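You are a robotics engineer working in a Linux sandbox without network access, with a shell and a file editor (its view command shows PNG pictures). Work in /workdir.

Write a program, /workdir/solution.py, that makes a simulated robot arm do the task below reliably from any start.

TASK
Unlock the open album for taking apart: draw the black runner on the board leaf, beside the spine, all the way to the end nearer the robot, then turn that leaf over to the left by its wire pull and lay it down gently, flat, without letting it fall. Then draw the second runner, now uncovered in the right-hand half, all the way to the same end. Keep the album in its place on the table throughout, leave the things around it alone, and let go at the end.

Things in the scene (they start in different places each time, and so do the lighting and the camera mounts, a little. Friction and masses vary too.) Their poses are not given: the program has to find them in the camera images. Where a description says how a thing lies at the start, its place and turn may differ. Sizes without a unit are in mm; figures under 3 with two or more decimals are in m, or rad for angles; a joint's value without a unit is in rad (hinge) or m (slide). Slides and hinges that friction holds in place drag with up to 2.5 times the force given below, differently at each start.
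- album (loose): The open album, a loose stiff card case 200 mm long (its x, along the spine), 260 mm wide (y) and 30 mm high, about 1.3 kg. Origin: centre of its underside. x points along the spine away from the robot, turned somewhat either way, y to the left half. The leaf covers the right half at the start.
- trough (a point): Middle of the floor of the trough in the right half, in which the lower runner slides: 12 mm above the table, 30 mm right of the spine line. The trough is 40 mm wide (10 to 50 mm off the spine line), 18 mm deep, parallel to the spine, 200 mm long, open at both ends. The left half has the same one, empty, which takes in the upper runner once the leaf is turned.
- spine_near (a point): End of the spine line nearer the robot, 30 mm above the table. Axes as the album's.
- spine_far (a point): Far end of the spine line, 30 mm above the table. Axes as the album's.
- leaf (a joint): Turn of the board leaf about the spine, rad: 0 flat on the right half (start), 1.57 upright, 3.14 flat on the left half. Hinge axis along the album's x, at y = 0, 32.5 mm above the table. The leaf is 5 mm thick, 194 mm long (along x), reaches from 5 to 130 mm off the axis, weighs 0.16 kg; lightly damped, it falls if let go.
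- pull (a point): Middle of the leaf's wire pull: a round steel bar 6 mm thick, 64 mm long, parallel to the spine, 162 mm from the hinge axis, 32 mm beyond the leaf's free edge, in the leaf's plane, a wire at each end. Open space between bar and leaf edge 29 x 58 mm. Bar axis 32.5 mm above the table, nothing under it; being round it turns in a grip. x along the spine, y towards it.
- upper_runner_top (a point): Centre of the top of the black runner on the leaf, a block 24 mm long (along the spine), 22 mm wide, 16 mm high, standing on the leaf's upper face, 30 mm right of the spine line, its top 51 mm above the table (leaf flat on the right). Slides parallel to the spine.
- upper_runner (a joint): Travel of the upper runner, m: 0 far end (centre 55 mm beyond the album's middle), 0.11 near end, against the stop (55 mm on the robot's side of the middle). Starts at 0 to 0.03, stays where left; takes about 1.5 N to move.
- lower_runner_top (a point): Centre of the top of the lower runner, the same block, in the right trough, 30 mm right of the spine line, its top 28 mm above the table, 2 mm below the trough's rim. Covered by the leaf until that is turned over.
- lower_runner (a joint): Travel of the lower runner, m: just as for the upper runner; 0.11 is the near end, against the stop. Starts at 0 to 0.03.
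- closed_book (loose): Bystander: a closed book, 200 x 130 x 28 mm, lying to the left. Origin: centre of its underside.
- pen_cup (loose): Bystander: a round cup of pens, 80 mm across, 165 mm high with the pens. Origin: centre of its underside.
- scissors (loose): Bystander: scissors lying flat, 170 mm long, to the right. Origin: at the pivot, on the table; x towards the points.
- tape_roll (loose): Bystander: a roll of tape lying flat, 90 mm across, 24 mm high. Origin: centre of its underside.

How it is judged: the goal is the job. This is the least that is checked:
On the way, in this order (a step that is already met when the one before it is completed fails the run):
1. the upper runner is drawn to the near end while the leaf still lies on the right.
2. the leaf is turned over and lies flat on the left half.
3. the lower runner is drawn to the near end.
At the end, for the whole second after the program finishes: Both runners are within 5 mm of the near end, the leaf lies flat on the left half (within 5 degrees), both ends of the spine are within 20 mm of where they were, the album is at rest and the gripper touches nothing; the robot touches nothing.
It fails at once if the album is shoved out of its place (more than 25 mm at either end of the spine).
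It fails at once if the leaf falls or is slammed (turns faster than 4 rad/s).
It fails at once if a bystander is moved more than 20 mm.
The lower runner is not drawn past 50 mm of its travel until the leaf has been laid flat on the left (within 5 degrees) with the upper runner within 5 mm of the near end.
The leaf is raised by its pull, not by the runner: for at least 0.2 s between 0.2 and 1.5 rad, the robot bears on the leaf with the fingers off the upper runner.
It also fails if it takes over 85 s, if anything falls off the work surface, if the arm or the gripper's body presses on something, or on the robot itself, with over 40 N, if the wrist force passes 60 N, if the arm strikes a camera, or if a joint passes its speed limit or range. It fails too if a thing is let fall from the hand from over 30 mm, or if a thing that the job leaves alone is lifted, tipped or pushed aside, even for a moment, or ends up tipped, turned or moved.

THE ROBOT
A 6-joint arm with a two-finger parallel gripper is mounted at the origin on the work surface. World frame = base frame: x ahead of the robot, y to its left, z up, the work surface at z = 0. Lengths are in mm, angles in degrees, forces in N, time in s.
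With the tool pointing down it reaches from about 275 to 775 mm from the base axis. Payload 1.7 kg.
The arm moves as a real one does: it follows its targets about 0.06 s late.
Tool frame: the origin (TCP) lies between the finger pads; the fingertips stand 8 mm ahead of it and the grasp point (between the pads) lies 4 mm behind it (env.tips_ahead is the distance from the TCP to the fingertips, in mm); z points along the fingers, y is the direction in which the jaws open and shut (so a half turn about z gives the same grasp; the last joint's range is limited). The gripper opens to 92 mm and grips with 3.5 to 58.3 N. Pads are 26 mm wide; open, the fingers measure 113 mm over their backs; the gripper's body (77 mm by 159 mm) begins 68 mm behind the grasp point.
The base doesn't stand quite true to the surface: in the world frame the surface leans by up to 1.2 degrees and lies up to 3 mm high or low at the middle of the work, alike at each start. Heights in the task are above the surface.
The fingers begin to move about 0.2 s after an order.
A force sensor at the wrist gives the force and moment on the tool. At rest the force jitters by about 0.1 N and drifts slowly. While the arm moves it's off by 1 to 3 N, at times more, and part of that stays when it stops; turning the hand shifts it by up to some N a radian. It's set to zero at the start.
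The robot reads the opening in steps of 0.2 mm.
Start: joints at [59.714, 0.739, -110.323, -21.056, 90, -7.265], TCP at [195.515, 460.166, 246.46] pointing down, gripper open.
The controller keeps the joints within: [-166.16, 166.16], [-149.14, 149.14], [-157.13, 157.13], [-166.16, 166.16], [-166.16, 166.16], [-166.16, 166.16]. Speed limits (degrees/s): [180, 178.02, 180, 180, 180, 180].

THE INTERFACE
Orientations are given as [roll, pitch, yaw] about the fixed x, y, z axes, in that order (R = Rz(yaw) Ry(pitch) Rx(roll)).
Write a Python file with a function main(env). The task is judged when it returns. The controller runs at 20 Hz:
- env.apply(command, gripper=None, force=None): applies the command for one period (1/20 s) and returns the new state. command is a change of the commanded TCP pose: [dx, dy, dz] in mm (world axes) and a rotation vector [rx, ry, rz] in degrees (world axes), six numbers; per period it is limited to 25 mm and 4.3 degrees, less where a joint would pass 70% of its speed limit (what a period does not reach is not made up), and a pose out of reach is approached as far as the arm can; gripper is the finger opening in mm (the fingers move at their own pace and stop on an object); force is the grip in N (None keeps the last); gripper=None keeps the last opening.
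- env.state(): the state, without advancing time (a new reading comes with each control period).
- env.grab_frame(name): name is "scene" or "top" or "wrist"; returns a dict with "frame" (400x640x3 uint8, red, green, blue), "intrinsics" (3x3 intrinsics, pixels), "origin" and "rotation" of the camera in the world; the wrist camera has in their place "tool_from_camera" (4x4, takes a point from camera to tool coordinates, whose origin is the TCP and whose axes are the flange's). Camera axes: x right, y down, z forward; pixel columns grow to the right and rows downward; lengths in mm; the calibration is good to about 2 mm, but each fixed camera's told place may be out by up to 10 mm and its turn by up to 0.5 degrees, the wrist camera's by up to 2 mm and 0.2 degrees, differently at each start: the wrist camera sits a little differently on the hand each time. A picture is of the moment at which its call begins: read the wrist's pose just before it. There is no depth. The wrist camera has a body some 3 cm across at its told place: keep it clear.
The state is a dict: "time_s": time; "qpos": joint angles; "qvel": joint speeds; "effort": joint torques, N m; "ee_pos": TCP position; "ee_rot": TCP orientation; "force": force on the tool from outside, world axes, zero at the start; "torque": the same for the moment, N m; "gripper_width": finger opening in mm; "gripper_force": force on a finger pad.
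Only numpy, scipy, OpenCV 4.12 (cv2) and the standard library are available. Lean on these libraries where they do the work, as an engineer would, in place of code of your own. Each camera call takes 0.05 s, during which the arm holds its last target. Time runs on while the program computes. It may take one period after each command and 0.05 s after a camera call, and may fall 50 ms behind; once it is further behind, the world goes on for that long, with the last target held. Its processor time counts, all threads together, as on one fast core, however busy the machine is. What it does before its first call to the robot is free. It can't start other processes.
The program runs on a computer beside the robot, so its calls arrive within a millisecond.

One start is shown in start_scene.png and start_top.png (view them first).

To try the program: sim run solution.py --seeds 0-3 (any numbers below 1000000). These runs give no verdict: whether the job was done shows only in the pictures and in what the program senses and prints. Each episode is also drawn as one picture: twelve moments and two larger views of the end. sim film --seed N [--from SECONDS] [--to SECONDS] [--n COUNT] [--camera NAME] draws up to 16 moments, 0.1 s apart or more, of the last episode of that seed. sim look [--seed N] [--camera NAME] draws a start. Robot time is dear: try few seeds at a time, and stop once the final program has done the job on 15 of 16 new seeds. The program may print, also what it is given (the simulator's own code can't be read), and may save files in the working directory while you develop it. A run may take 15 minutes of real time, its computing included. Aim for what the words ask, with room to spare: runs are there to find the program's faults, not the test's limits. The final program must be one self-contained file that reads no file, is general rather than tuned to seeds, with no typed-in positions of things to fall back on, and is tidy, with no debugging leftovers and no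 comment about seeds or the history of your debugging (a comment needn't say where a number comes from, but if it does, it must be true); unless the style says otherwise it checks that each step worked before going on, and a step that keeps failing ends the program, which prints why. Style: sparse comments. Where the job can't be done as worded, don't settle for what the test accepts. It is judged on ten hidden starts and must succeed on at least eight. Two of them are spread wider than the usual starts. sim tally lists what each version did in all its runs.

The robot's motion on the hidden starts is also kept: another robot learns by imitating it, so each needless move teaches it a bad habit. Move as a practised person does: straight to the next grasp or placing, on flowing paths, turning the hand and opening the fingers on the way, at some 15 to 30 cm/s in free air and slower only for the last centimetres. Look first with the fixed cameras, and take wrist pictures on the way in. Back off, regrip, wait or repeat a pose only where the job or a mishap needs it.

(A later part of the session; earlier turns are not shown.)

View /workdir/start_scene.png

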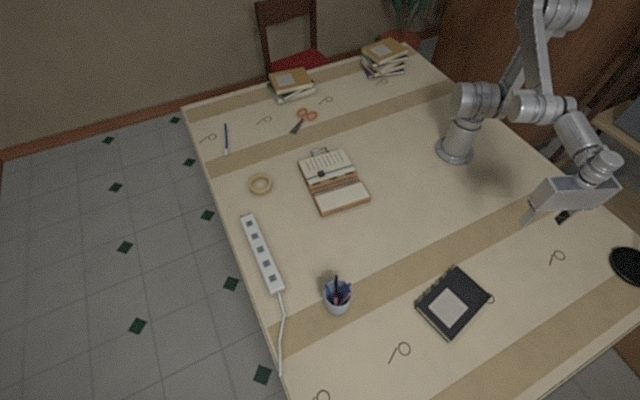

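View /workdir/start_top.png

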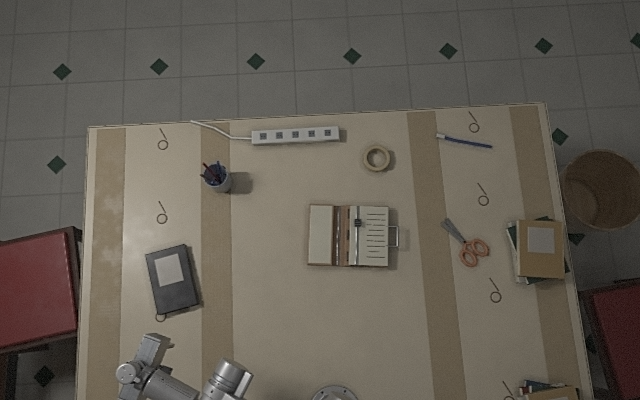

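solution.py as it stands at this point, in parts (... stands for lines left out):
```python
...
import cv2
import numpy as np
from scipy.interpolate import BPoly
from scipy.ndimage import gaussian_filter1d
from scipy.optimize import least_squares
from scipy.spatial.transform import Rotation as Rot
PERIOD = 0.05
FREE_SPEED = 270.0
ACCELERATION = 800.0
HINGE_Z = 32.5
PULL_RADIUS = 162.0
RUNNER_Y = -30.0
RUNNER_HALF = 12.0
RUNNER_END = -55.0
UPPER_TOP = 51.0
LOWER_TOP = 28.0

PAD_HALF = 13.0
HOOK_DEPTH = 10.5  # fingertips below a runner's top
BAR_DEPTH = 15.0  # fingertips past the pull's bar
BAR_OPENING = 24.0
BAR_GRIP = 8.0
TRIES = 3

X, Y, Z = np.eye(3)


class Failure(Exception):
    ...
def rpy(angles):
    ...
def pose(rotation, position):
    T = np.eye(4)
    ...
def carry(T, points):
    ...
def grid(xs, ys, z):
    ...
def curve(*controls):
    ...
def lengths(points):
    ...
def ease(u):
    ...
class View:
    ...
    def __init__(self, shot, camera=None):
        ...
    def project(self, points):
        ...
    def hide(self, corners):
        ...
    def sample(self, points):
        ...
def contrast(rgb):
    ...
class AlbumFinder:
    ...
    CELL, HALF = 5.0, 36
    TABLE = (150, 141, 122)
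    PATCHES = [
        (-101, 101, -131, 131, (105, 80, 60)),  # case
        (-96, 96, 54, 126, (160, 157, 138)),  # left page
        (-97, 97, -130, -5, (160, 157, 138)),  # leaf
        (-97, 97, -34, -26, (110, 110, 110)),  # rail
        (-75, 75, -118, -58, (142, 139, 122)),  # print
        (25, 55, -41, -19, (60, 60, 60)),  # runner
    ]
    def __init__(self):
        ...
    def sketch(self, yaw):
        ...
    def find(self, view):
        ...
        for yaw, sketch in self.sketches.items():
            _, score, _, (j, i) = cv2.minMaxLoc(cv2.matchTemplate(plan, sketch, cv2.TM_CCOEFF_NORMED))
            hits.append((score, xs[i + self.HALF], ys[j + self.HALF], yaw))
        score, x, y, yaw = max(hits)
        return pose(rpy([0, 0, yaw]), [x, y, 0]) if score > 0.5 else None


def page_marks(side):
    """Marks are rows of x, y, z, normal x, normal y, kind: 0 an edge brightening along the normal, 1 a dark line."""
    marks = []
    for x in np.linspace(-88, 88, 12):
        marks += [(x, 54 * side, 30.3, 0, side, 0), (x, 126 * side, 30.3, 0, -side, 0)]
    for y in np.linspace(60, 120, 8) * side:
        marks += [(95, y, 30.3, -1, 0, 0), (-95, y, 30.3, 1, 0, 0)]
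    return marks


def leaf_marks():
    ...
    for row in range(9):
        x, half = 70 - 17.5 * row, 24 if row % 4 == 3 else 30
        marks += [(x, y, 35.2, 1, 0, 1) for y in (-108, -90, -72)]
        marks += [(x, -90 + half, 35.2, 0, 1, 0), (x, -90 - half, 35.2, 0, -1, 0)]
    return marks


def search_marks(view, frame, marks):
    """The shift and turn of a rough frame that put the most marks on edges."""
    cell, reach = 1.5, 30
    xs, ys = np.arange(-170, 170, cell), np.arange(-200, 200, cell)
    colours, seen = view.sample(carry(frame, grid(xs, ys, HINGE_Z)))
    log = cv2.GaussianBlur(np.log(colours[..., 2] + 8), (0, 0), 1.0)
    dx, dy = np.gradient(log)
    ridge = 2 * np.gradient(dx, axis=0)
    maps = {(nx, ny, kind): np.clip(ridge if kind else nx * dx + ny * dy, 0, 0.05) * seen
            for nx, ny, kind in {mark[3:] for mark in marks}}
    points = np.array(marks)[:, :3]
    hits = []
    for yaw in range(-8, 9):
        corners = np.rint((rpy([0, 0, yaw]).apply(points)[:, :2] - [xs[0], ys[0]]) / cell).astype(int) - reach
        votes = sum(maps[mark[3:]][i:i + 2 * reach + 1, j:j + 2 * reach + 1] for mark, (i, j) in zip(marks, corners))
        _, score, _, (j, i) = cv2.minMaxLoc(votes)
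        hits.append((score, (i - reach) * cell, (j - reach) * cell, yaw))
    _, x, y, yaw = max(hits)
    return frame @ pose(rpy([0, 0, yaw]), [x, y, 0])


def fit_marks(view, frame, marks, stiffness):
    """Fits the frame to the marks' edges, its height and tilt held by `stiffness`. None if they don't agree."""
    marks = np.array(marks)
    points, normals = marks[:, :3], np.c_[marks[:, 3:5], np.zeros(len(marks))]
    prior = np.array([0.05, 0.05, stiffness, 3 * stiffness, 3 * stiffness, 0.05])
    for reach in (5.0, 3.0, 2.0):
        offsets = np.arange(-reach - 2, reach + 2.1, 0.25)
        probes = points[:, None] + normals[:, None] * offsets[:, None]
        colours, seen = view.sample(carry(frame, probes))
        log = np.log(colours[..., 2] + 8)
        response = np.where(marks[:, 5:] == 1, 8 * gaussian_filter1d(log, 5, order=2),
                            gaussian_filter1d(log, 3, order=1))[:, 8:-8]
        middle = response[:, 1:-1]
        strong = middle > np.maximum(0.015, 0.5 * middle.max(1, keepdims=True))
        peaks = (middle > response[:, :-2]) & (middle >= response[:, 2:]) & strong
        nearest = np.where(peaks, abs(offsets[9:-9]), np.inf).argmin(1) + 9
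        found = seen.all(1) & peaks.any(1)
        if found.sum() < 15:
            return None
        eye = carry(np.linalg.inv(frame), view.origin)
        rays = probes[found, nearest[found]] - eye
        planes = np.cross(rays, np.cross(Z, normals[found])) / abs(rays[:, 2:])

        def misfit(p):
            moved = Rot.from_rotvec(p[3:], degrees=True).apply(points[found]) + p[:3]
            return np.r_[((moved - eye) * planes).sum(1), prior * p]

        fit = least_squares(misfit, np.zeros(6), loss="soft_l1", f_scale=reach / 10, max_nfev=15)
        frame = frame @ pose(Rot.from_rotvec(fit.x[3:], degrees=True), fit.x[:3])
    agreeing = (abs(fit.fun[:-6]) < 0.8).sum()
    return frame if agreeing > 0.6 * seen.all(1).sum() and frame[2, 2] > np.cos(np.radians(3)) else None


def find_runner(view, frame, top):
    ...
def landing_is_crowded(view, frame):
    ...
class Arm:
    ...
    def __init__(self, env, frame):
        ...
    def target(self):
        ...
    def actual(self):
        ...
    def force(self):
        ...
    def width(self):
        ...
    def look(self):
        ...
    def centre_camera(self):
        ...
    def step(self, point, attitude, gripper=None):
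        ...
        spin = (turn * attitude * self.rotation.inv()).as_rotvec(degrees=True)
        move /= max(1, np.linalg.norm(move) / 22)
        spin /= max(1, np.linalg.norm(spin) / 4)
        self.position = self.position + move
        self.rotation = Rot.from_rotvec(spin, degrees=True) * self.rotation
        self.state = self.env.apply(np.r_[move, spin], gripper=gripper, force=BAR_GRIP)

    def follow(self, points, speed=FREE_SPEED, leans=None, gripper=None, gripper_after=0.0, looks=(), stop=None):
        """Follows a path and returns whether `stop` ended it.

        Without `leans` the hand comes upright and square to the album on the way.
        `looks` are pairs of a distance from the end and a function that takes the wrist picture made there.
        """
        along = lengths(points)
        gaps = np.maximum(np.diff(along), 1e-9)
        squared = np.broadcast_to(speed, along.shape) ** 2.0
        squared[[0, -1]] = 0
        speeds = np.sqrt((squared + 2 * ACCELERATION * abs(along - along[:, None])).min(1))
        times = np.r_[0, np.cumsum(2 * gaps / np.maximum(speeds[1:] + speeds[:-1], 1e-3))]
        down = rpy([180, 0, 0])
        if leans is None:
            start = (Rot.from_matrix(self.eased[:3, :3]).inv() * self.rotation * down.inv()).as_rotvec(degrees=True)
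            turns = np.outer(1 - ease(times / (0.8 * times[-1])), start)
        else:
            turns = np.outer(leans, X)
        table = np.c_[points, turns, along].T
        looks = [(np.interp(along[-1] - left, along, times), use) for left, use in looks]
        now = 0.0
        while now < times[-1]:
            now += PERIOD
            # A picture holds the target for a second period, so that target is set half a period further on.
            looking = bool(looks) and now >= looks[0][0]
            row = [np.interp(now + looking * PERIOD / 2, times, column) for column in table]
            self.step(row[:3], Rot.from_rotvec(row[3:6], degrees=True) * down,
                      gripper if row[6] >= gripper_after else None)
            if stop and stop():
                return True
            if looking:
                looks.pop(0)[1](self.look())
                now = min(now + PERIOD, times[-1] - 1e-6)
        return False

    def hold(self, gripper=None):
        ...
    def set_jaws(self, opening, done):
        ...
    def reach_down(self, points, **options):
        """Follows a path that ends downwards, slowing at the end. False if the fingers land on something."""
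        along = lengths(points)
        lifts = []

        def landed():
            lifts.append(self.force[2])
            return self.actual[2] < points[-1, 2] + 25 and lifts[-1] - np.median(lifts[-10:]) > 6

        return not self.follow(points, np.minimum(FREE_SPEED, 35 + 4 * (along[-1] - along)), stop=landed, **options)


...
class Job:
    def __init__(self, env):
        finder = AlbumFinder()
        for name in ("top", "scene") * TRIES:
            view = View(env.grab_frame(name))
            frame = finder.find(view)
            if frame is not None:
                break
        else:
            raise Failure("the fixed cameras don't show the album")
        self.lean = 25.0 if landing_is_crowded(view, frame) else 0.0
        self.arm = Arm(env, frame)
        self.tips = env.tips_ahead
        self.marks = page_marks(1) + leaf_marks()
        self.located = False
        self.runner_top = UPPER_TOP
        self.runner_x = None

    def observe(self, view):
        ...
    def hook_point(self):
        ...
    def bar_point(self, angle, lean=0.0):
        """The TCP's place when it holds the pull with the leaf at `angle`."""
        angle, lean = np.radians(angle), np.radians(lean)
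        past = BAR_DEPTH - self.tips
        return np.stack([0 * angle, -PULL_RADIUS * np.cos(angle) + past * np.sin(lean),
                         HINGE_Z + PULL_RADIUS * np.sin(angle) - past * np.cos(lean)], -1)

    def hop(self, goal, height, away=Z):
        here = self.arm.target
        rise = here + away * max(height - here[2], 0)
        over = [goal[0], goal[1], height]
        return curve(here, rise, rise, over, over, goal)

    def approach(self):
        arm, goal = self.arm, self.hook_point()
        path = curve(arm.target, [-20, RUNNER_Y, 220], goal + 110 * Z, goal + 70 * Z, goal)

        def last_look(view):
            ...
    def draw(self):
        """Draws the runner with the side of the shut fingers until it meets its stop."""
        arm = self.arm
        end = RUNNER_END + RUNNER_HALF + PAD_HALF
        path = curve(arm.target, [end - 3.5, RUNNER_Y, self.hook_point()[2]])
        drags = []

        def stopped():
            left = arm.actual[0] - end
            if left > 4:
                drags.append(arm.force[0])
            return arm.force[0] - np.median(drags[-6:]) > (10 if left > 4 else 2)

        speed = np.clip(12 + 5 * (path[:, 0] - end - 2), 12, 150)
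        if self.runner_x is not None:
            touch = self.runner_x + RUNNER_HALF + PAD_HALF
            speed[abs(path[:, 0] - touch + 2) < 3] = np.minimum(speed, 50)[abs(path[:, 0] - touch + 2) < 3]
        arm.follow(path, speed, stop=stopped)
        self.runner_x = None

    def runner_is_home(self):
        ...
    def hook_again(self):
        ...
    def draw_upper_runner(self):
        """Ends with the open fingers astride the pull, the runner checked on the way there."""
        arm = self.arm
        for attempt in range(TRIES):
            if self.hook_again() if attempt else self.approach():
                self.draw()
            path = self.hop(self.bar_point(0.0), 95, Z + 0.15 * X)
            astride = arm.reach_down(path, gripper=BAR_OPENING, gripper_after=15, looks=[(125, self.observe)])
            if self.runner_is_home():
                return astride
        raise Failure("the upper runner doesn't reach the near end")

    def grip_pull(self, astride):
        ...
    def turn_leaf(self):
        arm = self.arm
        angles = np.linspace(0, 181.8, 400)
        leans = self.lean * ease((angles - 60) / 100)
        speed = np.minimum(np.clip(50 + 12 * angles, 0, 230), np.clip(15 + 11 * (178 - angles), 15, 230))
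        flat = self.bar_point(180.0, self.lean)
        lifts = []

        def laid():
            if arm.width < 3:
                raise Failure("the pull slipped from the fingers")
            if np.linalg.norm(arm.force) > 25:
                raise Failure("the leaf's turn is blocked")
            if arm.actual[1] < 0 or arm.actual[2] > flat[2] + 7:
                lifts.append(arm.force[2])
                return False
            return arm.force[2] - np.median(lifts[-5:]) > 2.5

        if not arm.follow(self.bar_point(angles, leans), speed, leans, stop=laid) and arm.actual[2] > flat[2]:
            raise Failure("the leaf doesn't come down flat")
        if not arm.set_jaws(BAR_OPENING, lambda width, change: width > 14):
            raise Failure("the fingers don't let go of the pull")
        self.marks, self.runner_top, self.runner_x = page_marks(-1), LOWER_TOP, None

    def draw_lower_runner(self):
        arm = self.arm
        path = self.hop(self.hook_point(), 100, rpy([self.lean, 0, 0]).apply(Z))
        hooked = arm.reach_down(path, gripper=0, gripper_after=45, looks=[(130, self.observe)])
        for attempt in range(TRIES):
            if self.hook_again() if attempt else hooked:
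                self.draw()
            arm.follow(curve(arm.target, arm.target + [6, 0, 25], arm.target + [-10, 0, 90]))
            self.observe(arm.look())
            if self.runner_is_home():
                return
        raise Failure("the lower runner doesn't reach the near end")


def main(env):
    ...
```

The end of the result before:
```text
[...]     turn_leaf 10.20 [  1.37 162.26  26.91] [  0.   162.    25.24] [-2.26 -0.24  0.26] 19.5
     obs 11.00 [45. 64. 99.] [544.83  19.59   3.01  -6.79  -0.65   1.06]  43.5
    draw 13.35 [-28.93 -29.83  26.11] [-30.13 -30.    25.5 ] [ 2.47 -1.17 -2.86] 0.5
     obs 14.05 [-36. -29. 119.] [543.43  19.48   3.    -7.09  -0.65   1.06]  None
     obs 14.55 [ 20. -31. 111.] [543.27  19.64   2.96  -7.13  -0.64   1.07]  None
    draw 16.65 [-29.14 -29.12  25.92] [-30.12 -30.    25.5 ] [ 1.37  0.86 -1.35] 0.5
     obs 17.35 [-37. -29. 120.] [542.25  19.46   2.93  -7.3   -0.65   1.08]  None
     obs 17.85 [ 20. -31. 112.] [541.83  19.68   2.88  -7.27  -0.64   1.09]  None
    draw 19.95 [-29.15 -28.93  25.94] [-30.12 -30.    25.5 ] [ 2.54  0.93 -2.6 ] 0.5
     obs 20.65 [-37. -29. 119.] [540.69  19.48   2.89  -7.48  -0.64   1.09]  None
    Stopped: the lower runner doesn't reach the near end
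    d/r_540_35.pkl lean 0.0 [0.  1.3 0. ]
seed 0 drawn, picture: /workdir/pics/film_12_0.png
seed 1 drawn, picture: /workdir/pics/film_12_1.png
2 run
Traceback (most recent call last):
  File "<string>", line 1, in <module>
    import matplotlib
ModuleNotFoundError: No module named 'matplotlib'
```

```bash
cd /workdir; cat > lg.py <<'E'
from solution import *
import pickle,sys
np.set_printoptions(precision=1,suppress=True,linewidth=150,floatmode='fixed')
L,O=pickle.load(open(sys.argv[1],'rb'))
for ph,s,p,F in L[::int(sys.argv[4]) if len(sys.argv)>4 else 1]:
    if float(sys.argv[2])<=s['time_s']<=float(sys.argv[3]):
        I=np.linalg.inv(F);print('%.2f'%s['time_s'],ph[:5],carry(I,p),carry(I,s['ee_pos']),s['force']@F[:3,:3],'%.1f %.1f'%(s['gripper_width'],s['gripper_force']))
E
cat > ob.py <<'E'
from solution import *
import pickle,sys
o=[]
for f in sys.argv[2:]:
  L,O=pickle.load(open(f,'rb'))
  for i in eval(sys.argv[1]):
    d,F,top,_=O[i];v=View.__new__(View);v.__dict__=d;im=(d['image']*(.6+.4*d['mask'][...,None])).astype('u1')
    for p in v.project(carry(F,np.array(page_marks(-1) if top<30 else page_marks(1)+leaf_marks())[:,:3])):cv2.circle(im,tuple(np.rint(p).astype(int)),1,(255,0,0),-1)
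    o.append(im)
cv2.imwrite('a.png',np.vstack([np.hstack(o[i:i+3]) for i in range(0,len(o),3)])[...,::-1])
E
python3 ob.py 3,4,5 d/r_515_80.pkl d/r_540_35.pkl; python3 lg.py d/r_540_35.pkl 3.4 10.3; python3 lg.py d/r_515_80.pkl 8.3 9.7
```

View /workdir/a.png

View /workdir/pics/film_12_0.png

```text
3.40 draw [ 85.0 -30.0  48.5] [ 85.4 -30.4  49.0] [-2.8 -0.1 -0.3] 0.5 0.0
3.45 draw [ 82.0 -30.0  48.5] [ 85.6 -30.4  49.2] [-2.1  0.2  0.5] 0.5 0.0
3.50 draw [ 77.1 -30.0  48.5] [ 84.0 -30.4  48.7] [-1.5  0.2 -0.5] 0.5 0.0
3.55 draw [ 72.7 -30.0  48.5] [ 79.5 -30.2  47.7] [-2.0  0.4 -0.6] 0.5 0.0
3.60 draw [ 70.1 -30.0  48.5] [ 74.0 -30.0  46.9] [-2.7 -0.3 -1.0] 0.5 0.0
3.65 draw [ 67.6 -30.0  48.5] [ 69.6 -29.9  46.6] [-1.3 -1.2 -2.1] 0.5 0.9
3.70 draw [ 64.9 -30.0  48.5] [ 67.0 -29.8  47.2] [-1.0 -0.5 -2.6] 0.5 0.9
3.75 draw [ 60.5 -30.0  48.5] [ 65.1 -29.7  48.0] [ 0.3  0.0 -2.1] 0.5 0.9
3.80 draw [ 54.2 -30.0  48.5] [ 62.1 -29.6  48.7] [ 0.5 -0.4 -1.8] 0.5 0.9
3.85 draw [ 46.7 -30.0  48.5] [ 56.9 -29.4  48.9] [ 0.4 -1.4 -1.2] 0.5 0.9
3.90 draw [ 39.2 -30.0  48.5] [ 49.7 -29.3  48.9] [-0.8 -1.7  0.1] 0.5 1.0
3.95 draw [ 31.7 -30.0  48.5] [ 41.7 -29.3  48.9] [-1.4 -2.3 -0.9] 0.5 1.0
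4.00 draw [ 24.2 -30.0  48.5] [ 33.7 -29.3  48.9] [-0.9 -1.8 -0.9] 0.5 1.0
4.05 draw [ 16.7 -30.0  48.5] [ 26.0 -29.3  48.9] [-0.5 -1.5 -0.5] 0.5 1.0
4.10 draw [  9.2 -30.0  48.5] [ 18.4 -29.3  48.9] [-0.7 -1.9 -1.1] 0.5 1.0
4.15 draw [  1.7 -30.0  48.5] [ 11.0 -29.3  48.9] [-0.3 -2.1 -0.4] 0.5 1.0
4.20 draw [ -5.4 -30.0  48.5] [  3.5 -29.3  48.9] [-0.7 -2.6 -0.6] 0.5 1.0
4.25 draw [-10.9 -30.0  48.5] [ -3.6 -29.3  48.9] [-1.0 -2.5 -0.5] 0.5 1.0
4.30 draw [-15.2 -30.0  48.5] [ -9.8 -29.3  48.9] [-0.8 -1.9 -0.3] 0.5 0.9
4.35 draw [-18.6 -30.0  48.5] [-14.7 -29.2  49.0] [-1.2 -1.7 -0.7] 0.5 0.9
4.40 draw [-21.2 -30.0  48.5] [-18.2 -29.2  49.0] [-1.2 -1.6 -0.8] 0.5 0.9
4.45 draw [-23.2 -30.0  48.5] [-20.8 -29.3  49.0] [-1.0 -1.4 -1.2] 0.5 0.9
4.50 draw [-24.8 -30.0  48.5] [-22.7 -29.3  49.0] [-0.6 -0.6 -0.9] 0.5 0.8
4.55 draw [-26.0 -30.0  48.5] [-24.2 -29.3  49.0] [-0.5 -0.2 -1.0] 0.5 0.8
4.60 draw [-27.0 -30.0  48.5] [-25.4 -29.3  49.0] [-0.6 -0.1 -0.8] 0.5 0.8
4.65 draw [-27.8 -30.0  48.5] [-26.4 -29.3  49.0] [-0.7 -0.1 -0.7] 0.5 0.8
4.70 draw [-28.4 -30.0  48.5] [-27.2 -29.3  49.0] [-0.9  0.3 -1.2] 0.5 0.8
4.75 draw [-29.0 -30.0  48.5] [-27.9 -29.4  49.0] [-0.7  1.1 -0.9] 0.5 0.8
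4.80 draw [-29.6 -30.0  48.5] [-28.5 -29.4  49.0] [-0.6  1.4 -0.8] 0.5 0.8
4.85 draw [-30.2 -30.0  48.5] [-29.2 -29.4  49.0] [-0.5  1.5 -0.7] 0.5 0.8
4.90 draw [-30.8 -30.0  48.5] [-29.7 -29.4  49.1] [ 0.5  0.7 -2.7] 0.5 1.5
4.95 draw [-31.4 -30.0  48.5] [-30.3 -29.5  49.1] [ 1.7  0.4 -2.7] 0.5 2.0
5.00 move [-31.2 -30.0  49.6] [-30.9 -29.6  49.1] [ 1.1  0.1 -3.3] 0.5 1.9
5.05 move [-30.8 -30.0  52.5] [-31.0 -29.7  49.8] [-0.5 -0.1 -2.4] 0.5 1.2
5.10 move [-30.0 -30.1  57.4] [-31.6 -29.8  51.3] [ 1.2  0.4 -3.8] 0.5 1.7
5.15 move [-28.9 -30.6  64.3] [-32.5 -29.9  54.1] [ 0.8 -0.1 -4.0] 0.5 1.8
5.20 move [-27.2 -32.8  72.8] [-32.3 -30.3  59.7] [-2.9  0.6 -0.8] 0.5 0.0
5.25 move [-24.8 -39.3  81.2] [-30.8 -32.1  67.9] [-3.1  1.6 -1.6] 0.5 0.0
5.30 move [-21.8 -50.6  86.7] [-27.7 -37.3  77.6] [-3.2  1.0  0.6] 0.5 0.0
5.35 move [-19.0 -63.4  89.6] [-23.4 -46.9  86.5] [-2.6 -0.2  1.2] 6.2 0.0
5.40 move [-16.3 -76.6  91.0] [-19.1 -59.5  92.5] [-2.6 -0.4  0.9] 16.4 0.0
5.45 move [-12.3 -96.4  91.4] [-15.7 -73.7  95.2] [-2.1  1.3  0.3] 21.3 0.0
5.55 move [  -5.9 -115.8   89.5] [ -7.2 -99.1  96.1] [-1.8  1.3  0.9] 23.7 0.0
5.60 move [  -4.1 -128.9   87.0] [  -5.7 -111.3   94.6] [-3.0  1.4 -0.4] 23.8 0.0
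5.65 move [  -2.2 -141.4   82.5] [  -4.2 -125.7   91.8] [-1.8 -0.2 -0.6] 24.0 0.0
5.70 move [  -0.7 -151.8   75.0] [  -2.5 -139.0   87.7] [-3.1 -1.3 -0.1] 24.0 0.0
5.75 move [   0.1 -157.6   65.9] [  -0.2 -150.2   81.9] [-2.2 -0.2  0.4] 24.0 0.0
5.80 move [   0.4 -160.2   57.3] [   1.2 -157.7   73.6] [-1.9 -1.5  0.2] 24.0 0.0
5.85 move [   0.4 -161.2   50.0] [   1.1 -161.2   63.5] [-2.4 -1.2 -0.3] 24.0 0.0
5.90 move [   0.3 -161.7   44.0] [   0.2 -162.2   54.0] [-3.2 -0.0 -0.9] 24.0 0.0
5.95 move [   0.3 -161.9   39.1] [  -0.2 -162.3   46.7] [-3.3  0.0 -1.2] 24.0 0.0
6.00 move [   0.2 -161.9   35.0] [  -0.4 -162.4   41.3] [-3.2 -0.9 -0.1] 24.0 0.0
6.05 move [   0.2 -162.0   31.7] [  -0.3 -162.5   37.3] [-2.0 -0.4  0.2] 24.0 0.0
6.10 move [   0.1 -162.0   29.0] [  -0.4 -162.5   33.9] [-2.7  0.2 -0.2] 24.0 0.0
6.15 move [   0.1 -162.0   27.0] [  -0.6 -162.6   30.9] [-2.6  0.1 -0.3] 24.0 0.0
6.20 move [   0.1 -162.0   25.9] [  -0.7 -162.5   28.4] [-3.1  0.3 -0.2] 24.0 0.0
6.25 move [   0.1 -162.0   25.5] [  -0.8 -162.5   26.8] [-2.8  0.3 -0.0] 24.0 0.0
6.30 grip_ [   0.1 -162.0   25.5] [  -0.7 -162.6   26.1] [-2.8  0.0 -0.5] 24.0 0.0
6.35 grip_ [   0.1 -162.0   25.5] [  -0.4 -162.6   26.1] [-3.1 -0.2 -0.3] 24.0 0.0
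6.40 grip_ [   0.1 -162.0   25.5] [  -0.2 -162.7   26.3] [-3.0  0.0  0.2] 24.0 0.0
6.45 grip_ [   0.1 -162.0   25.5] [  -0.0 -162.7   26.4] [-2.8 -0.0 -0.1] 24.0 0.0
6.50 grip_ [   0.1 -162.0   25.5] [   0.1 -162.7   26.5] [-2.7 -0.1 -0.1] 18.2 0.0
6.55 grip_ [   0.1 -162.0   25.5] [   0.1 -162.8   26.5] [-2.6  0.1 -0.1] 8.0 0.0
6.60 grip_ [   0.1 -162.0   25.5] [   0.2 -162.4   26.5] [-3.5 -0.6 -0.1] 5.6 8.0
6.65 grip_ [   0.1 -162.0   25.5] [   0.2 -162.4   26.5] [-3.7 -0.1  0.2] 5.6 8.0
6.70 turn_ [   0.0 -162.0   26.6] [   0.2 -162.4   26.5] [-3.6 -0.2  0.1] 5.6 8.0
6.75 turn_ [   0.0 -162.0   29.3] [   0.2 -162.4   26.5] [-2.5 -0.4 -0.7] 5.6 8.0
6.80 turn_ [   0.0 -161.8   33.0] [  -0.2 -162.3   27.2] [-0.5 -1.2 -2.4] 5.6 8.0
6.85 turn_ [   0.0 -161.5   37.5] [  -0.6 -162.2   29.7] [-0.8 -1.8 -2.6] 5.6 8.0
6.90 turn_ [   0.0 -161.0   43.1] [  -0.5 -162.0   34.4] [-4.8 -2.1 -2.4] 5.6 8.0
6.95 turn_ [   0.0 -160.1   50.0] [  -0.2 -161.6   40.6] [-5.5 -1.4 -1.3] 5.6 8.0
7.00 turn_ [   0.0 -158.6   58.5] [   0.1 -160.7   47.8] [-4.5 -2.3 -1.6] 5.6 8.0
7.05 turn_ [   0.0 -156.1   68.7] [   0.1 -159.4   56.1] [-3.0 -3.0 -2.1] 5.6 8.0
7.10 turn_ [   0.0 -152.7   79.7] [   0.0 -157.3   65.8] [-1.7 -3.8 -0.8] 5.6 8.0
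7.15 turn_ [   0.0 -148.4   90.4] [  -0.2 -154.2   76.7] [-1.1 -2.8 -0.7] 5.6 8.0
7.20 turn_ [   0.0 -143.5  100.7] [  -0.2 -150.1   88.0] [-2.2 -3.4 -0.6] 5.6 8.0
7.25 turn_ [   0.0 -137.8  110.7] [  -0.2 -145.2   99.1] [-3.2 -3.9 -0.2] 5.6 8.0
7.30 turn_ [   0.0 -131.4  120.3] [  -0.1 -139.7  109.5] [-3.8 -4.8 -0.1] 5.6 8.0
7.35 turn_ [   0.0 -124.3  129.4] [  -0.1 -133.5  119.3] [-5.4 -5.3  1.5] 5.6 8.0
7.40 turn_ [   0.0 -116.6  137.9] [  -0.1 -126.8  128.6] [-5.6 -5.6  2.2] 5.6 8.0
7.45 turn_ [   0.0 -108.4  145.9] [   0.0 -119.3  137.4] [-5.0 -4.9  3.6] 5.6 8.0
7.50 turn_ [  0.0 -99.6 153.3] [   0.2 -111.2  145.7] [-5.5 -5.5  4.0] 5.6 8.0
7.55 turn_ [  0.0 -90.2 160.0] [   0.3 -102.6  153.5] [-6.4 -6.1  4.2] 5.6 8.0
7.60 turn_ [  0.0 -80.5 166.1] [  0.5 -93.4 160.6] [-6.7 -5.3  4.6] 5.6 8.0
7.65 turn_ [  0.0 -70.3 171.4] [  0.6 -83.6 167.0] [-7.4 -6.2  5.5] 5.6 8.0
7.70 turn_ [  0.0 -59.8 176.1] [  0.7 -73.4 172.6] [-7.3 -4.7  6.0] 5.6 8.0
7.75 turn_ [  0.0 -48.9 179.9] [  0.7 -62.8 177.4] [-7.6 -5.0  6.4] 5.6 8.0
7.80 turn_ [  0.0 -37.9 183.0] [  0.7 -51.8 181.4] [-8.4 -3.6  6.7] 5.6 8.0
7.85 turn_ [  0.0 -26.6 185.3] [  0.7 -40.6 184.6] [-8.8 -2.1  5.3] 5.6 8.0
7.90 turn_ [  0.0 -15.2 186.8] [  0.6 -29.1 187.0] [-8.2 -2.1  5.2] 5.6 8.0
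7.95 turn_ [  0.0  -3.7 187.5] [  0.5 -17.5 188.5] [-5.6 -1.3  2.9] 5.6 8.0
8.00 turn_ [  0.0   7.8 187.3] [  0.2  -5.8 189.8] [ 0.1 -0.2 -6.8] 5.6 8.0
8.05 turn_ [  0.0  19.2 186.4] [ -0.2   5.8 190.0] [-1.1 -0.2 -6.6] 5.6 8.0
8.10 turn_ [  0.0  30.6 184.6] [ -0.4  17.3 189.4] [ 0.4 -1.1 -2.8] 5.6 8.0
8.15 turn_ [  0.0  41.8 182.0] [ -0.5  28.7 188.0] [-0.3 -1.9 -3.5] 5.6 8.0
8.20 turn_ [  0.0  52.8 178.7] [ -0.5  40.0 185.7] [-3.7  0.0 -1.5] 5.6 8.0
8.25 turn_ [  0.0  63.5 174.5] [ -0.5  51.2 182.7] [-6.4 -0.4  0.3] 5.6 8.0
8.30 turn_ [  0.0  73.9 169.6] [ -0.5  62.1 178.7] [-5.8  0.1  0.8] 5.6 8.0
8.35 turn_ [  0.0  84.0 164.0] [ -0.5  72.7 174.0] [-6.3 -0.5  0.7] 5.6 8.0
8.40 turn_ [  0.0  93.6 157.7] [ -0.5  82.8 168.6] [-4.7 -0.6  0.7] 5.6 8.0
8.45 turn_ [  0.0 102.7 150.8] [ -0.5  92.6 162.4] [-4.6 -0.3 -0.0] 5.6 8.0
8.50 turn_ [  0.0 111.4 143.2] [ -0.5 101.8 155.5] [-5.1 -0.5  0.0] 5.6 8.0
8.55 turn_ [  0.0 119.4 135.0] [ -0.5 110.6 148.0] [-5.7 -0.1  0.5] 5.6 8.0
8.60 turn_ [  0.0 126.9 126.2] [ -0.5 118.8 139.9] [-6.0  1.0 -0.3] 5.6 8.0
8.65 turn_ [  0.0 133.7 117.0] [ -0.4 126.4 131.2] [-5.6 -0.5  0.1] 5.6 8.0
8.70 turn_ [  0.0 139.9 107.2] [ -0.4 133.4 122.0] [-5.2 -0.7 -0.3] 5.6 8.0
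8.75 turn_ [  0.0 145.3  97.1] [ -0.4 139.6 112.3] [-5.0 -0.2  0.2] 5.6 8.0
8.80 turn_ [  0.0 150.0  86.6] [ -0.4 145.2 102.2] [-5.1 -0.9  0.1] 5.6 8.0
8.85 turn_ [  0.0 153.7  76.6] [ -0.4 150.1  91.7] [-4.5 -0.5  0.3] 5.6 8.0
8.90 turn_ [  0.0 156.3  68.1] [ -0.4 154.0  81.4] [-4.0 -0.3 -1.0] 5.6 8.0
8.95 turn_ [  0.0 158.1  61.0] [ -0.5 156.8  71.9] [-2.7  1.3 -0.8] 5.6 8.0
9.00 turn_ [  0.0 159.3  55.1] [ -0.5 158.7  64.0] [-2.1  0.9 -0.6] 5.6 8.0
9.05 turn_ [  0.0 160.1  50.2] [ -0.5 160.0  57.7] [-1.7  1.1 -0.5] 5.6 8.0
9.10 turn_ [  0.0 160.7  46.2] [ -0.5 160.8  52.6] [-3.7  0.5 -0.2] 5.6 8.0
9.15 turn_ [  0.0 161.1  42.9] [ -0.5 161.4  48.5] [-4.1  1.1  0.5] 5.6 8.0
9.20 turn_ [  0.0 161.3  40.1] [ -0.4 161.7  44.9] [-4.5  1.8  0.4] 5.6 8.0
9.25 turn_ [  0.0 161.5  37.9] [ -0.4 162.0  41.9] [-5.0  2.1  0.0] 5.6 8.0
9.30 turn_ [  0.0 161.7  36.0] [ -0.3 162.2  39.4] [-4.8  2.5 -0.1] 5.6 8.0
9.35 turn_ [  0.0 161.8  34.5] [ -0.2 162.3  37.5] [-5.0  1.9  0.0] 5.6 8.0
9.40 turn_ [  0.0 161.8  33.2] [ -0.1 162.3  35.8] [-5.1  2.2 -0.5] 5.6 8.0
9.45 turn_ [  0.0 161.9  32.2] [  0.0 162.3  34.4] [-4.8  2.1 -0.1] 5.6 8.0
9.50 turn_ [  0.0 161.9  31.3] [  0.1 162.4  33.3] [-4.6  2.2 -0.2] 5.6 8.0
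9.55 turn_ [  0.0 161.9  30.5] [  0.1 162.4  32.4] [-4.5  2.8  0.0] 5.6 8.0
9.60 turn_ [  0.0 161.9  29.7] [  0.2 162.4  31.6] [-4.7  2.8  0.1] 5.6 8.0
9.65 turn_ [  0.0 162.0  29.0] [  0.2 162.4  30.8] [-4.5  2.5  0.2] 5.6 8.0
9.70 turn_ [  0.0 162.0  28.2] [  0.2 162.4  30.0] [-4.4  2.8  0.3] 5.6 8.0
9.75 turn_ [  0.0 162.0  27.5] [  0.2 162.4  29.2] [-4.7  2.9  0.5] 5.6 8.0
9.80 turn_ [  0.0 162.0  26.7] [  0.2 162.4  28.4] [-4.9  2.6  0.5] 5.6 8.0
9.85 turn_ [  0.0 162.0  26.0] [  0.2 162.4  27.6] [-5.3  2.6  1.8] 5.6 8.0
9.90 turn_ [  0.0 162.0  25.2] [  0.7 162.4  27.4] [-7.8  0.4  7.6] 5.6 8.0
9.95 turn_ [  0.0 162.0  25.2] [  1.3 162.4  27.4] [-8.3 -0.7  9.3] 5.6 8.0
10.00 turn_ [  0.0 162.0  25.2] [  1.5 162.4  27.4] [-8.1 -1.0  9.0] 5.6 8.0
10.05 turn_ [  0.0 162.0  25.2] [  1.5 162.4  27.4] [-8.0 -0.9  8.7] 5.6 8.0
10.10 turn_ [  0.0 162.0  25.2] [  1.5 162.4  27.4] [-8.1 -1.0  8.5] 5.6 8.0
10.15 turn_ [  0.0 162.0  25.2] [  1.5 162.3  27.2] [-2.4  0.0  0.8] 11.5 0.0
10.20 turn_ [  0.0 162.0  25.2] [  1.4 162.3  26.9] [-2.3 -0.2  0.3] 19.5 0.0
10.25 draw_ [  0.0 162.0  26.6] [  1.3 162.2  26.8] [-2.5 -0.5 -0.3] 22.4 0.0
10.30 draw_ [  0.0 162.0  29.3] [  1.1 162.2  26.6] [-1.9 -0.4 -0.3] 23.5 0.0
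8.30 turn_ [  0.0 135.2 119.4] [  1.5 126.6 134.7] [-0.9 -3.2 -0.1] 5.6 8.0
8.35 turn_ [  0.0 141.6 109.8] [  1.5 133.7 125.7] [-2.2 -3.6  0.3] 5.6 8.0
8.40 turn_ [  0.0 147.2  99.8] [  1.6 140.2 116.1] [-1.3 -3.0  0.6] 5.6 8.0
8.45 turn_ [  0.0 152.1  89.4] [  1.6 145.9 106.0] [-1.8 -2.8  0.3] 5.6 8.0
8.50 turn_ [  0.0 156.1  79.1] [  1.6 150.8  95.5] [-0.9 -2.8 -0.2] 5.6 8.0
8.55 turn_ [  0.0 158.8  70.3] [  1.5 154.9  84.9] [ 0.9 -3.9 -0.9] 5.6 8.0
8.60 turn_ [  0.0 160.7  63.0] [  1.5 157.9  75.1] [ 2.8 -5.3 -1.6] 5.6 8.0
8.65 turn_ [  0.0 162.0  56.8] [  1.4 159.9  66.8] [ 2.3 -6.2 -1.6] 5.6 8.0
8.70 turn_ [  0.0 162.9  51.8] [  1.4 161.1  60.1] [ 1.7 -6.1 -0.7] 5.6 8.0
8.75 turn_ [  0.0 163.5  47.6] [  1.4 161.9  54.8] [ 1.7 -6.3 -0.9] 5.6 8.0
8.80 turn_ [  0.0 164.0  44.1] [  1.5 162.5  50.5] [ 0.6 -6.8 -1.0] 5.6 8.0
8.85 turn_ [  0.0 164.2  41.3] [  1.5 162.9  47.1] [ 0.3 -6.3 -0.8] 5.6 8.0
8.90 turn_ [  0.0 164.5  38.9] [  1.6 163.3  44.2] [ 0.9 -7.1 -0.6] 5.6 8.0
8.95 turn_ [  0.0 164.6  37.0] [  1.6 163.6  41.7] [ 0.8 -7.1 -0.4] 5.6 8.0
9.00 turn_ [  0.0 164.7  35.4] [  1.4 163.9  39.5] [ 1.9 -7.1  0.2] 5.6 8.0
9.05 turn_ [  0.0 164.8  34.1] [  1.3 164.2  37.6] [ 1.8 -6.9 -0.2] 5.6 8.0
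9.10 turn_ [  0.0 164.8  33.0] [  1.1 164.4  36.0] [ 2.3 -6.4 -0.3] 5.6 8.0
9.15 turn_ [  0.0 164.8  32.1] [  0.9 164.6  34.7] [ 2.9 -6.4  0.0] 5.6 8.0
9.20 turn_ [  0.0 164.9  31.3] [  0.8 164.7  33.6] [ 2.8 -6.7  0.1] 5.6 8.0
9.25 turn_ [  0.0 164.9  30.5] [  0.6 164.8  32.6] [ 2.7 -6.4  0.3] 5.6 8.0
9.30 turn_ [  0.0 164.9  29.8] [  0.8 165.0  32.1] [-3.3 -9.0 11.5] 5.6 8.0
9.35 turn_ [  0.0 164.9  29.8] [  1.2 165.1  32.1] [-3.0 -8.2 13.6] 5.6 8.0
9.40 turn_ [  0.0 164.9  29.8] [  1.3 165.2  32.0] [-3.8 -8.3 14.6] 5.6 8.0
9.45 turn_ [  0.0 164.9  29.8] [  1.3 165.2  32.0] [-3.7 -8.1 14.3] 5.6 8.0
9.50 turn_ [  0.0 164.9  29.8] [  1.3 165.2  32.0] [-3.8 -8.1 14.3] 5.6 8.0
9.55 turn_ [  0.0 164.9  29.8] [  1.1 165.6  31.8] [ 2.0 -1.7  0.9] 11.5 0.0
9.60 turn_ [  0.0 164.9  29.8] [  0.9 166.0  31.5] [ 1.4 -2.1  0.5] 19.5 0.0
9.65 draw_ [  0.0 164.4  31.0] [  0.7 166.1  31.3] [ 1.4 -2.2  0.7] 22.4 0.0
9.70 draw_ [  0.0 163.2  33.5] [  0.1 165.7  30.6] [ 1.7 -2.1 -0.0] 23.5 0.0
```

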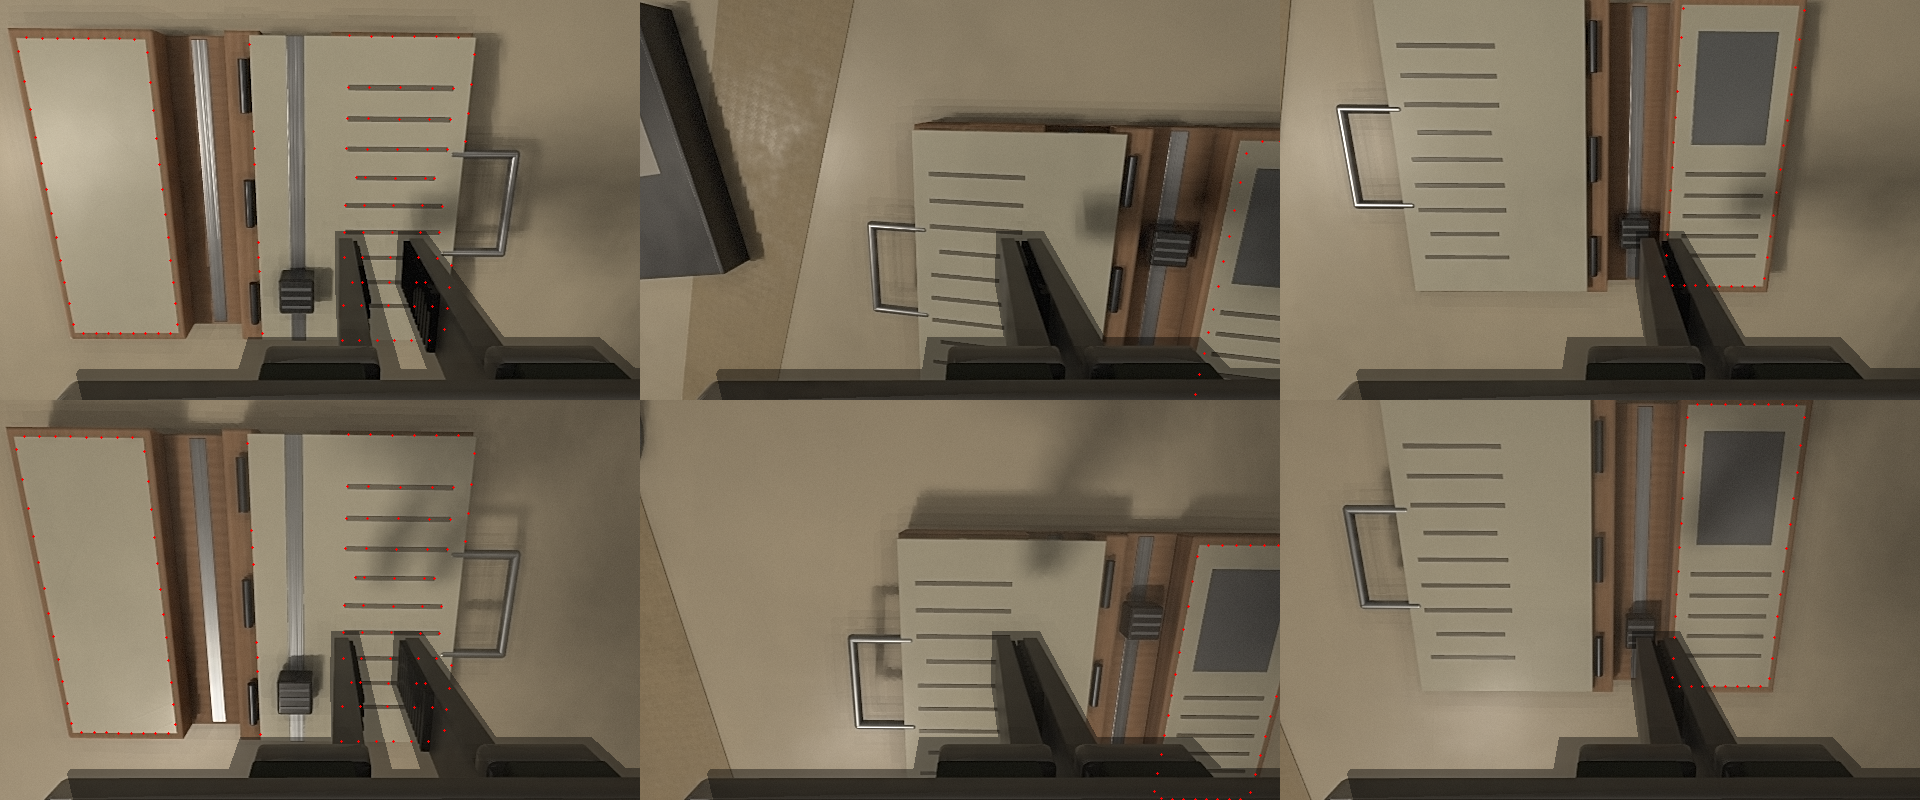

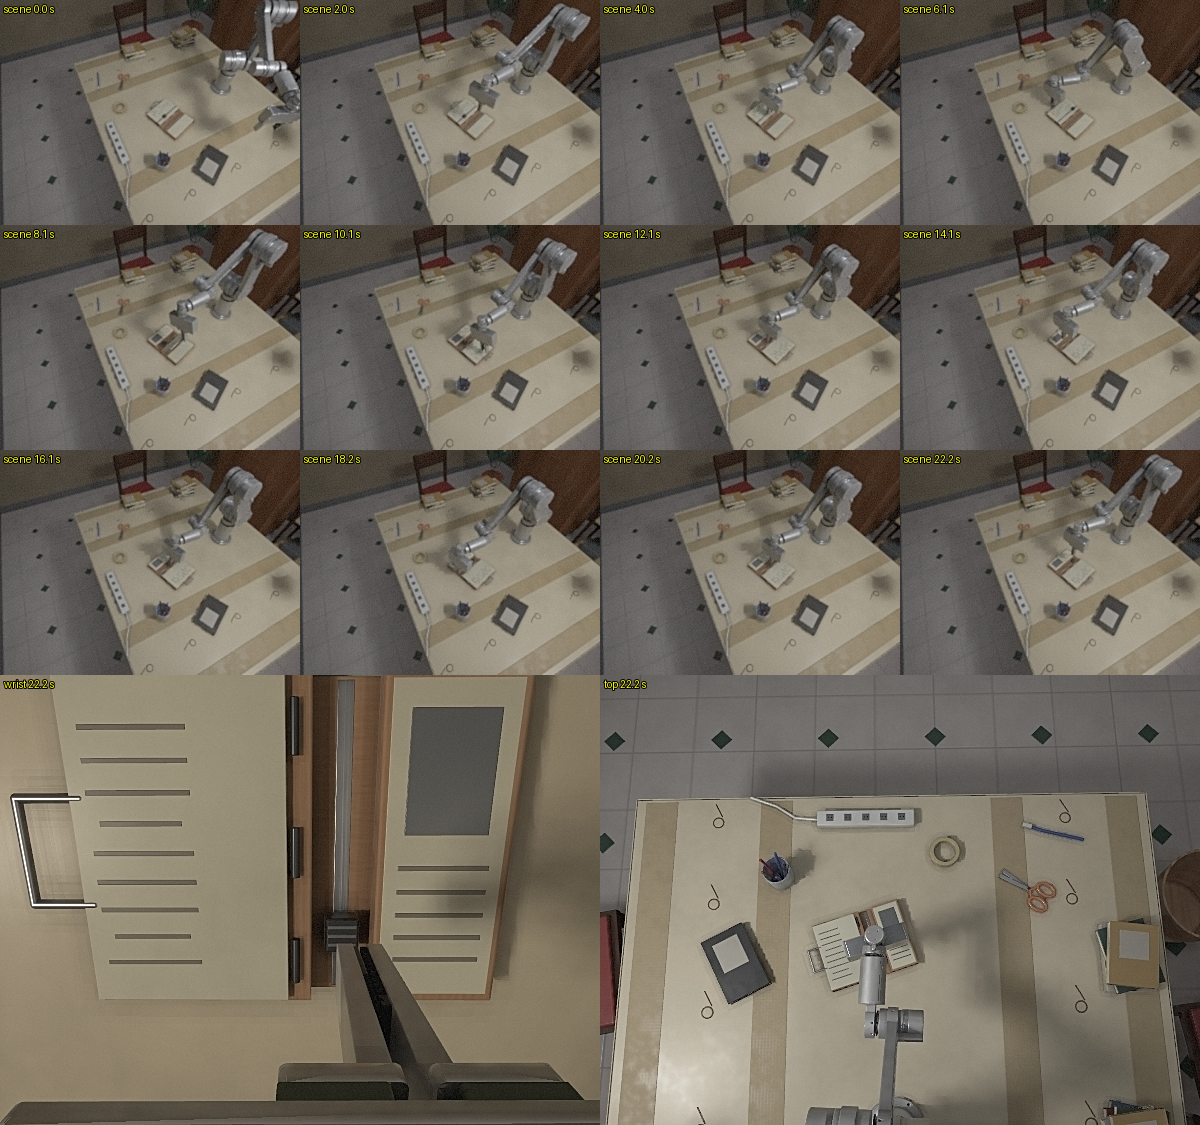

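```bash
cd /workdir; python3 - <<'E'
s=open('solution.py').read()
def rep(a,b):
    global s
    assert s.count(a)==1,a
    s=s.replace(a,b)
i=s.index('def page_marks');j=s.index('def search_marks')
s=s[:i]+'''def album_marks(leaf_side):
    """Edges in sight with the leaf on the right (-1) or the left (1).

    Each is x, y, z, normal x, normal y, kind: 0 for an edge that brightens along the normal, 1 for a dark line.
    """
    marks = []
    for x in np.linspace(-88, 88, 12):
        marks += [(x, -54, 30.3, 0, -1, 0), (x, -126, 30.3, 0, 1, 0)]
    for y in np.linspace(60, 120, 7):
        marks += [(95, -y, 30.3, -1, 0, 0), (-95, -y, 30.3, 1, 0, 0), (97, y, 35, -1, 0, 0), (-97, y, 35, 1, 0, 0)]
    marks += [(x, 130, 35, 0, -1, 0) for x in (-88, -72, -56, -40, 40, 56, 72, 88)]
    marks += [(x, 5, 35, 0, 1, 0) for x in (-92, -45, -35, -25, 25, 35, 45, 92)]
    for row in range(9):
        x, half = 70 - 17.5 * row, 24 if row % 4 == 3 else 30
        marks += [(x, y, 35.2, 1, 0, 1) for y in (72, 90, 108)]
        marks += [(x, 90 + half, 35.2, 0, 1, 0), (x, 90 - half, 35.2, 0, -1, 0)]
    return [(x, leaf_side * y, z, nx, leaf_side * ny, kind) for x, y, z, nx, ny, kind in marks]


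'''+s[j:]
rep("page_marks(1) + leaf_marks()","album_marks(-1)")
rep("page_marks(-1)","album_marks(1)")
rep("BAR_DEPTH = 15.0","BAR_DEPTH = 17.0")
rep("BAR_GRIP = 8.0","BAR_GRIP = 5.0")
rep("""    prior = np.array([0.05, 0.05, stiffness, 3 * stiffness, 3 * stiffness, 0.05])
    for reach in (5.0, 3.0, 2.0):
""","""    for reach, tilt_stiffness in [(5.0, 2.0), (4.0, 0.5), (3.0, 0.0), (2.0, 0.0)]:
        prior = np.array([0.05, 0.05, stiffness, *[3 * stiffness + tilt_stiffness] * 2, 0.05])
""")
rep("f_scale=reach / 10","f_scale=reach ** 2 / 16")
rep("found.sum() < 15","found.sum() < 25")
rep("agreeing > 0.6 *","agreeing > 0.7 *")
rep("""looks=(), stop=None):""","""looks=(), stop=None,
               give=lambda: 0.0):""")
rep("""that takes the wrist picture made there.
""","""that takes the wrist picture made there.
        `give` returns how much further to yield from the path in this period.
""")
rep("""        now = 0.0
""","""        now, offset, trail = 0.0, np.zeros(3), []
""")
rep("""            self.step(row[:3], Rot.from_rotvec(row[3:6], degrees=True) * down,
                      gripper if row[6] >= gripper_after else None)
            if stop and stop():
""","""            offset += give()
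            trail.append((row[:3] + offset, Rot.from_rotvec(row[3:6], degrees=True) * down))
            self.step(*trail[-1], gripper if row[6] >= gripper_after else None)
            if stop and stop():
                self.step(*trail[-3:][0])  # the target has run ahead of the hand
""")
rep("""    def hop(self, goal, height, away=Z):
        here = self.arm.target
        rise = here + away * max(height - here[2], 0)
        over = [goal[0], goal[1], height]
        return curve(here, rise, rise, over, over, goal)
""","""    def hop(self, goal, height, up=Z, back=0.0):
        \"\"\"An arch to `goal`, easing `back` from a runner as it sets off.\"\"\"
        here = self.arm.target
        rise = here + 2 * back * X + up * max(height - here[2], 0)
        over = [goal[0], goal[1], height]
        return curve(here, here + back * X + 2 * up, rise, rise, over, over, goal)
""")
rep("95, Z + 0.15 * X)","95, back=10)")
rep("""            touch = self.runner_x + RUNNER_HALF + PAD_HALF
            speed[abs(path[:, 0] - touch + 2) < 3] = np.minimum(speed, 50)[abs(path[:, 0] - touch + 2) < 3]
""","""            meeting = abs(path[:, 0] - (self.runner_x + RUNNER_HALF + PAD_HALF - 2)) < 3
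            speed[meeting] = np.minimum(speed[meeting], 50)
""")
rep("(10 if left > 4 else 2)","(10 if left > 3 else 1.5)")
rep("            if left > 4:\n","            if left > 3:\n")
rep("np.clip(15 + 11 * (178 - angles), 15, 230)","np.clip(15 + 12 * (177.5 - angles), 15, 230)")
rep("""        lifts = []

        def laid():""","""        unloaded = arm.force
        lifts = []

        def give():
            # The bar rolls along the pads, so on the way down the hand yields sideways to spare the album.
            side = (arm.force - unloaded)[1] if arm.actual[1] > 110 else 0.0
            return np.clip(0.08 * (side - np.clip(side, -1.5, 1.5)), -0.25, 0.25) * Y

        def laid():""")
rep("flat[2] + 7:","flat[2] + 10:")
rep("""        if not arm.follow(self.bar_point(angles, leans), speed, leans, stop=laid) and arm.actual[2] > flat[2]:
""","""        felt = arm.follow(self.bar_point(angles, leans), speed, leans, stop=laid, give=give)
        if not felt and arm.actual[2] > flat[2]:
""")
rep("""            arm.follow(curve(arm.target, arm.target + [6, 0, 25], arm.target + [-10, 0, 90]))
""","""            arm.follow(arm.target + curve([0, 0, 0], [14, 0, 3], [14, 0, 50], [5, -30, 85]))
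""")
open('solution.py','w').write(s)
E
sed -i 's/page_marks(-1) if top<30 else page_marks(1)+leaf_marks()/album_marks(1 if top<30 else -1)/' ob.py
cat > st.py <<'E'
from solution import *
import pickle,sys,time
cv2.setNumThreads(1)
np.set_printoptions(precision=2,suppress=True,linewidth=150)
show=lambda B:np.r_[B[:3,3],Rot.from_matrix(B[:3,:3]).as_euler('zyx',degrees=True)]
g=np.random.default_rng(0)
for f in sys.argv[1:]:
  L,O=pickle.load(open(f,'rb'));print(f)
  for d,F,top,_ in O[:6]:
    v=View.__new__(View);v.__dict__=d;v.image=v.image.astype('f4');m=album_marks(1 if top<30 else -1);s=show(F);R=[];t=time.time()
    for k in range(20):
        A=pose(rpy([0,0,s[3]+g.uniform(-5,5)]),[*(s[:2]+g.uniform(-25,25,2)),g.uniform(-2,4)])
        C=fit_marks(v,search_marks(v,A,m),m,.05)
        if C is not None:R.append(show(C));K=C
    print(len(R),*([np.median(R,0),np.ptp(R,axis=0),find_runner(v,K,top)] if R else []),'%.0fms'%((time.time()-t)*50))
E
python3 st.py d/r_*
```

```text
d/r_515_80.pkl
20 [511.05  82.04   3.47  18.22  -0.81   1.27] [0.05 0.05 0.1  0.02 0.05 0.05] 31.0 27ms
20 [511.41  82.13   3.79  18.16  -0.67   1.3 ] [0.05 0.04 0.08 0.02 0.03 0.05] 31.5 27ms
20 [511.48  82.12   3.8   18.18  -0.63   1.08] [0.25 0.14 0.09 0.09 0.15 0.04] None 28ms
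20 [509.51  80.85   3.99  17.85  -0.66   1.16] [0.03 0.03 0.05 0.01 0.05 0.04] -53.5 28ms
10 [508.47  85.06   3.31  17.74  -0.71   1.28] [0.17 0.09 0.08 0.09 0.25 0.08] 28.5 29ms
20 [506.08  83.77   3.54  17.37  -0.7    1.22] [0.03 0.01 0.04 0.02 0.03 0.04] None 27ms
d/r_540_35.pkl
20 [547.87  18.64   2.93  -6.02  -0.72   1.19] [0.04 0.03 0.1  0.03 0.06 0.06] 45.5 25ms
20 [548.1   18.67   2.76  -6.    -0.65   1.07] [0.02 0.03 0.05 0.01 0.04 0.04] 46.0 23ms
20 [548.37  18.72   2.75  -5.97  -0.76   1.03] [0.19 0.01 0.04 0.09 0.06 0.06] None 24ms
20 [545.35  18.34   2.95  -6.32  -0.64   1.06] [0.04 0.03 0.03 0.02 0.03 0.03] -54.0 25ms
20 [544.94  19.17   2.39  -6.82  -0.64   0.95] [0.11 0.04 0.07 0.04 0.07 0.06] 43.5 24ms
20 [543.57  19.3    2.73  -7.11  -0.71   1.01] [0.04 0.02 0.04 0.02 0.04 0.03] None 25ms
```

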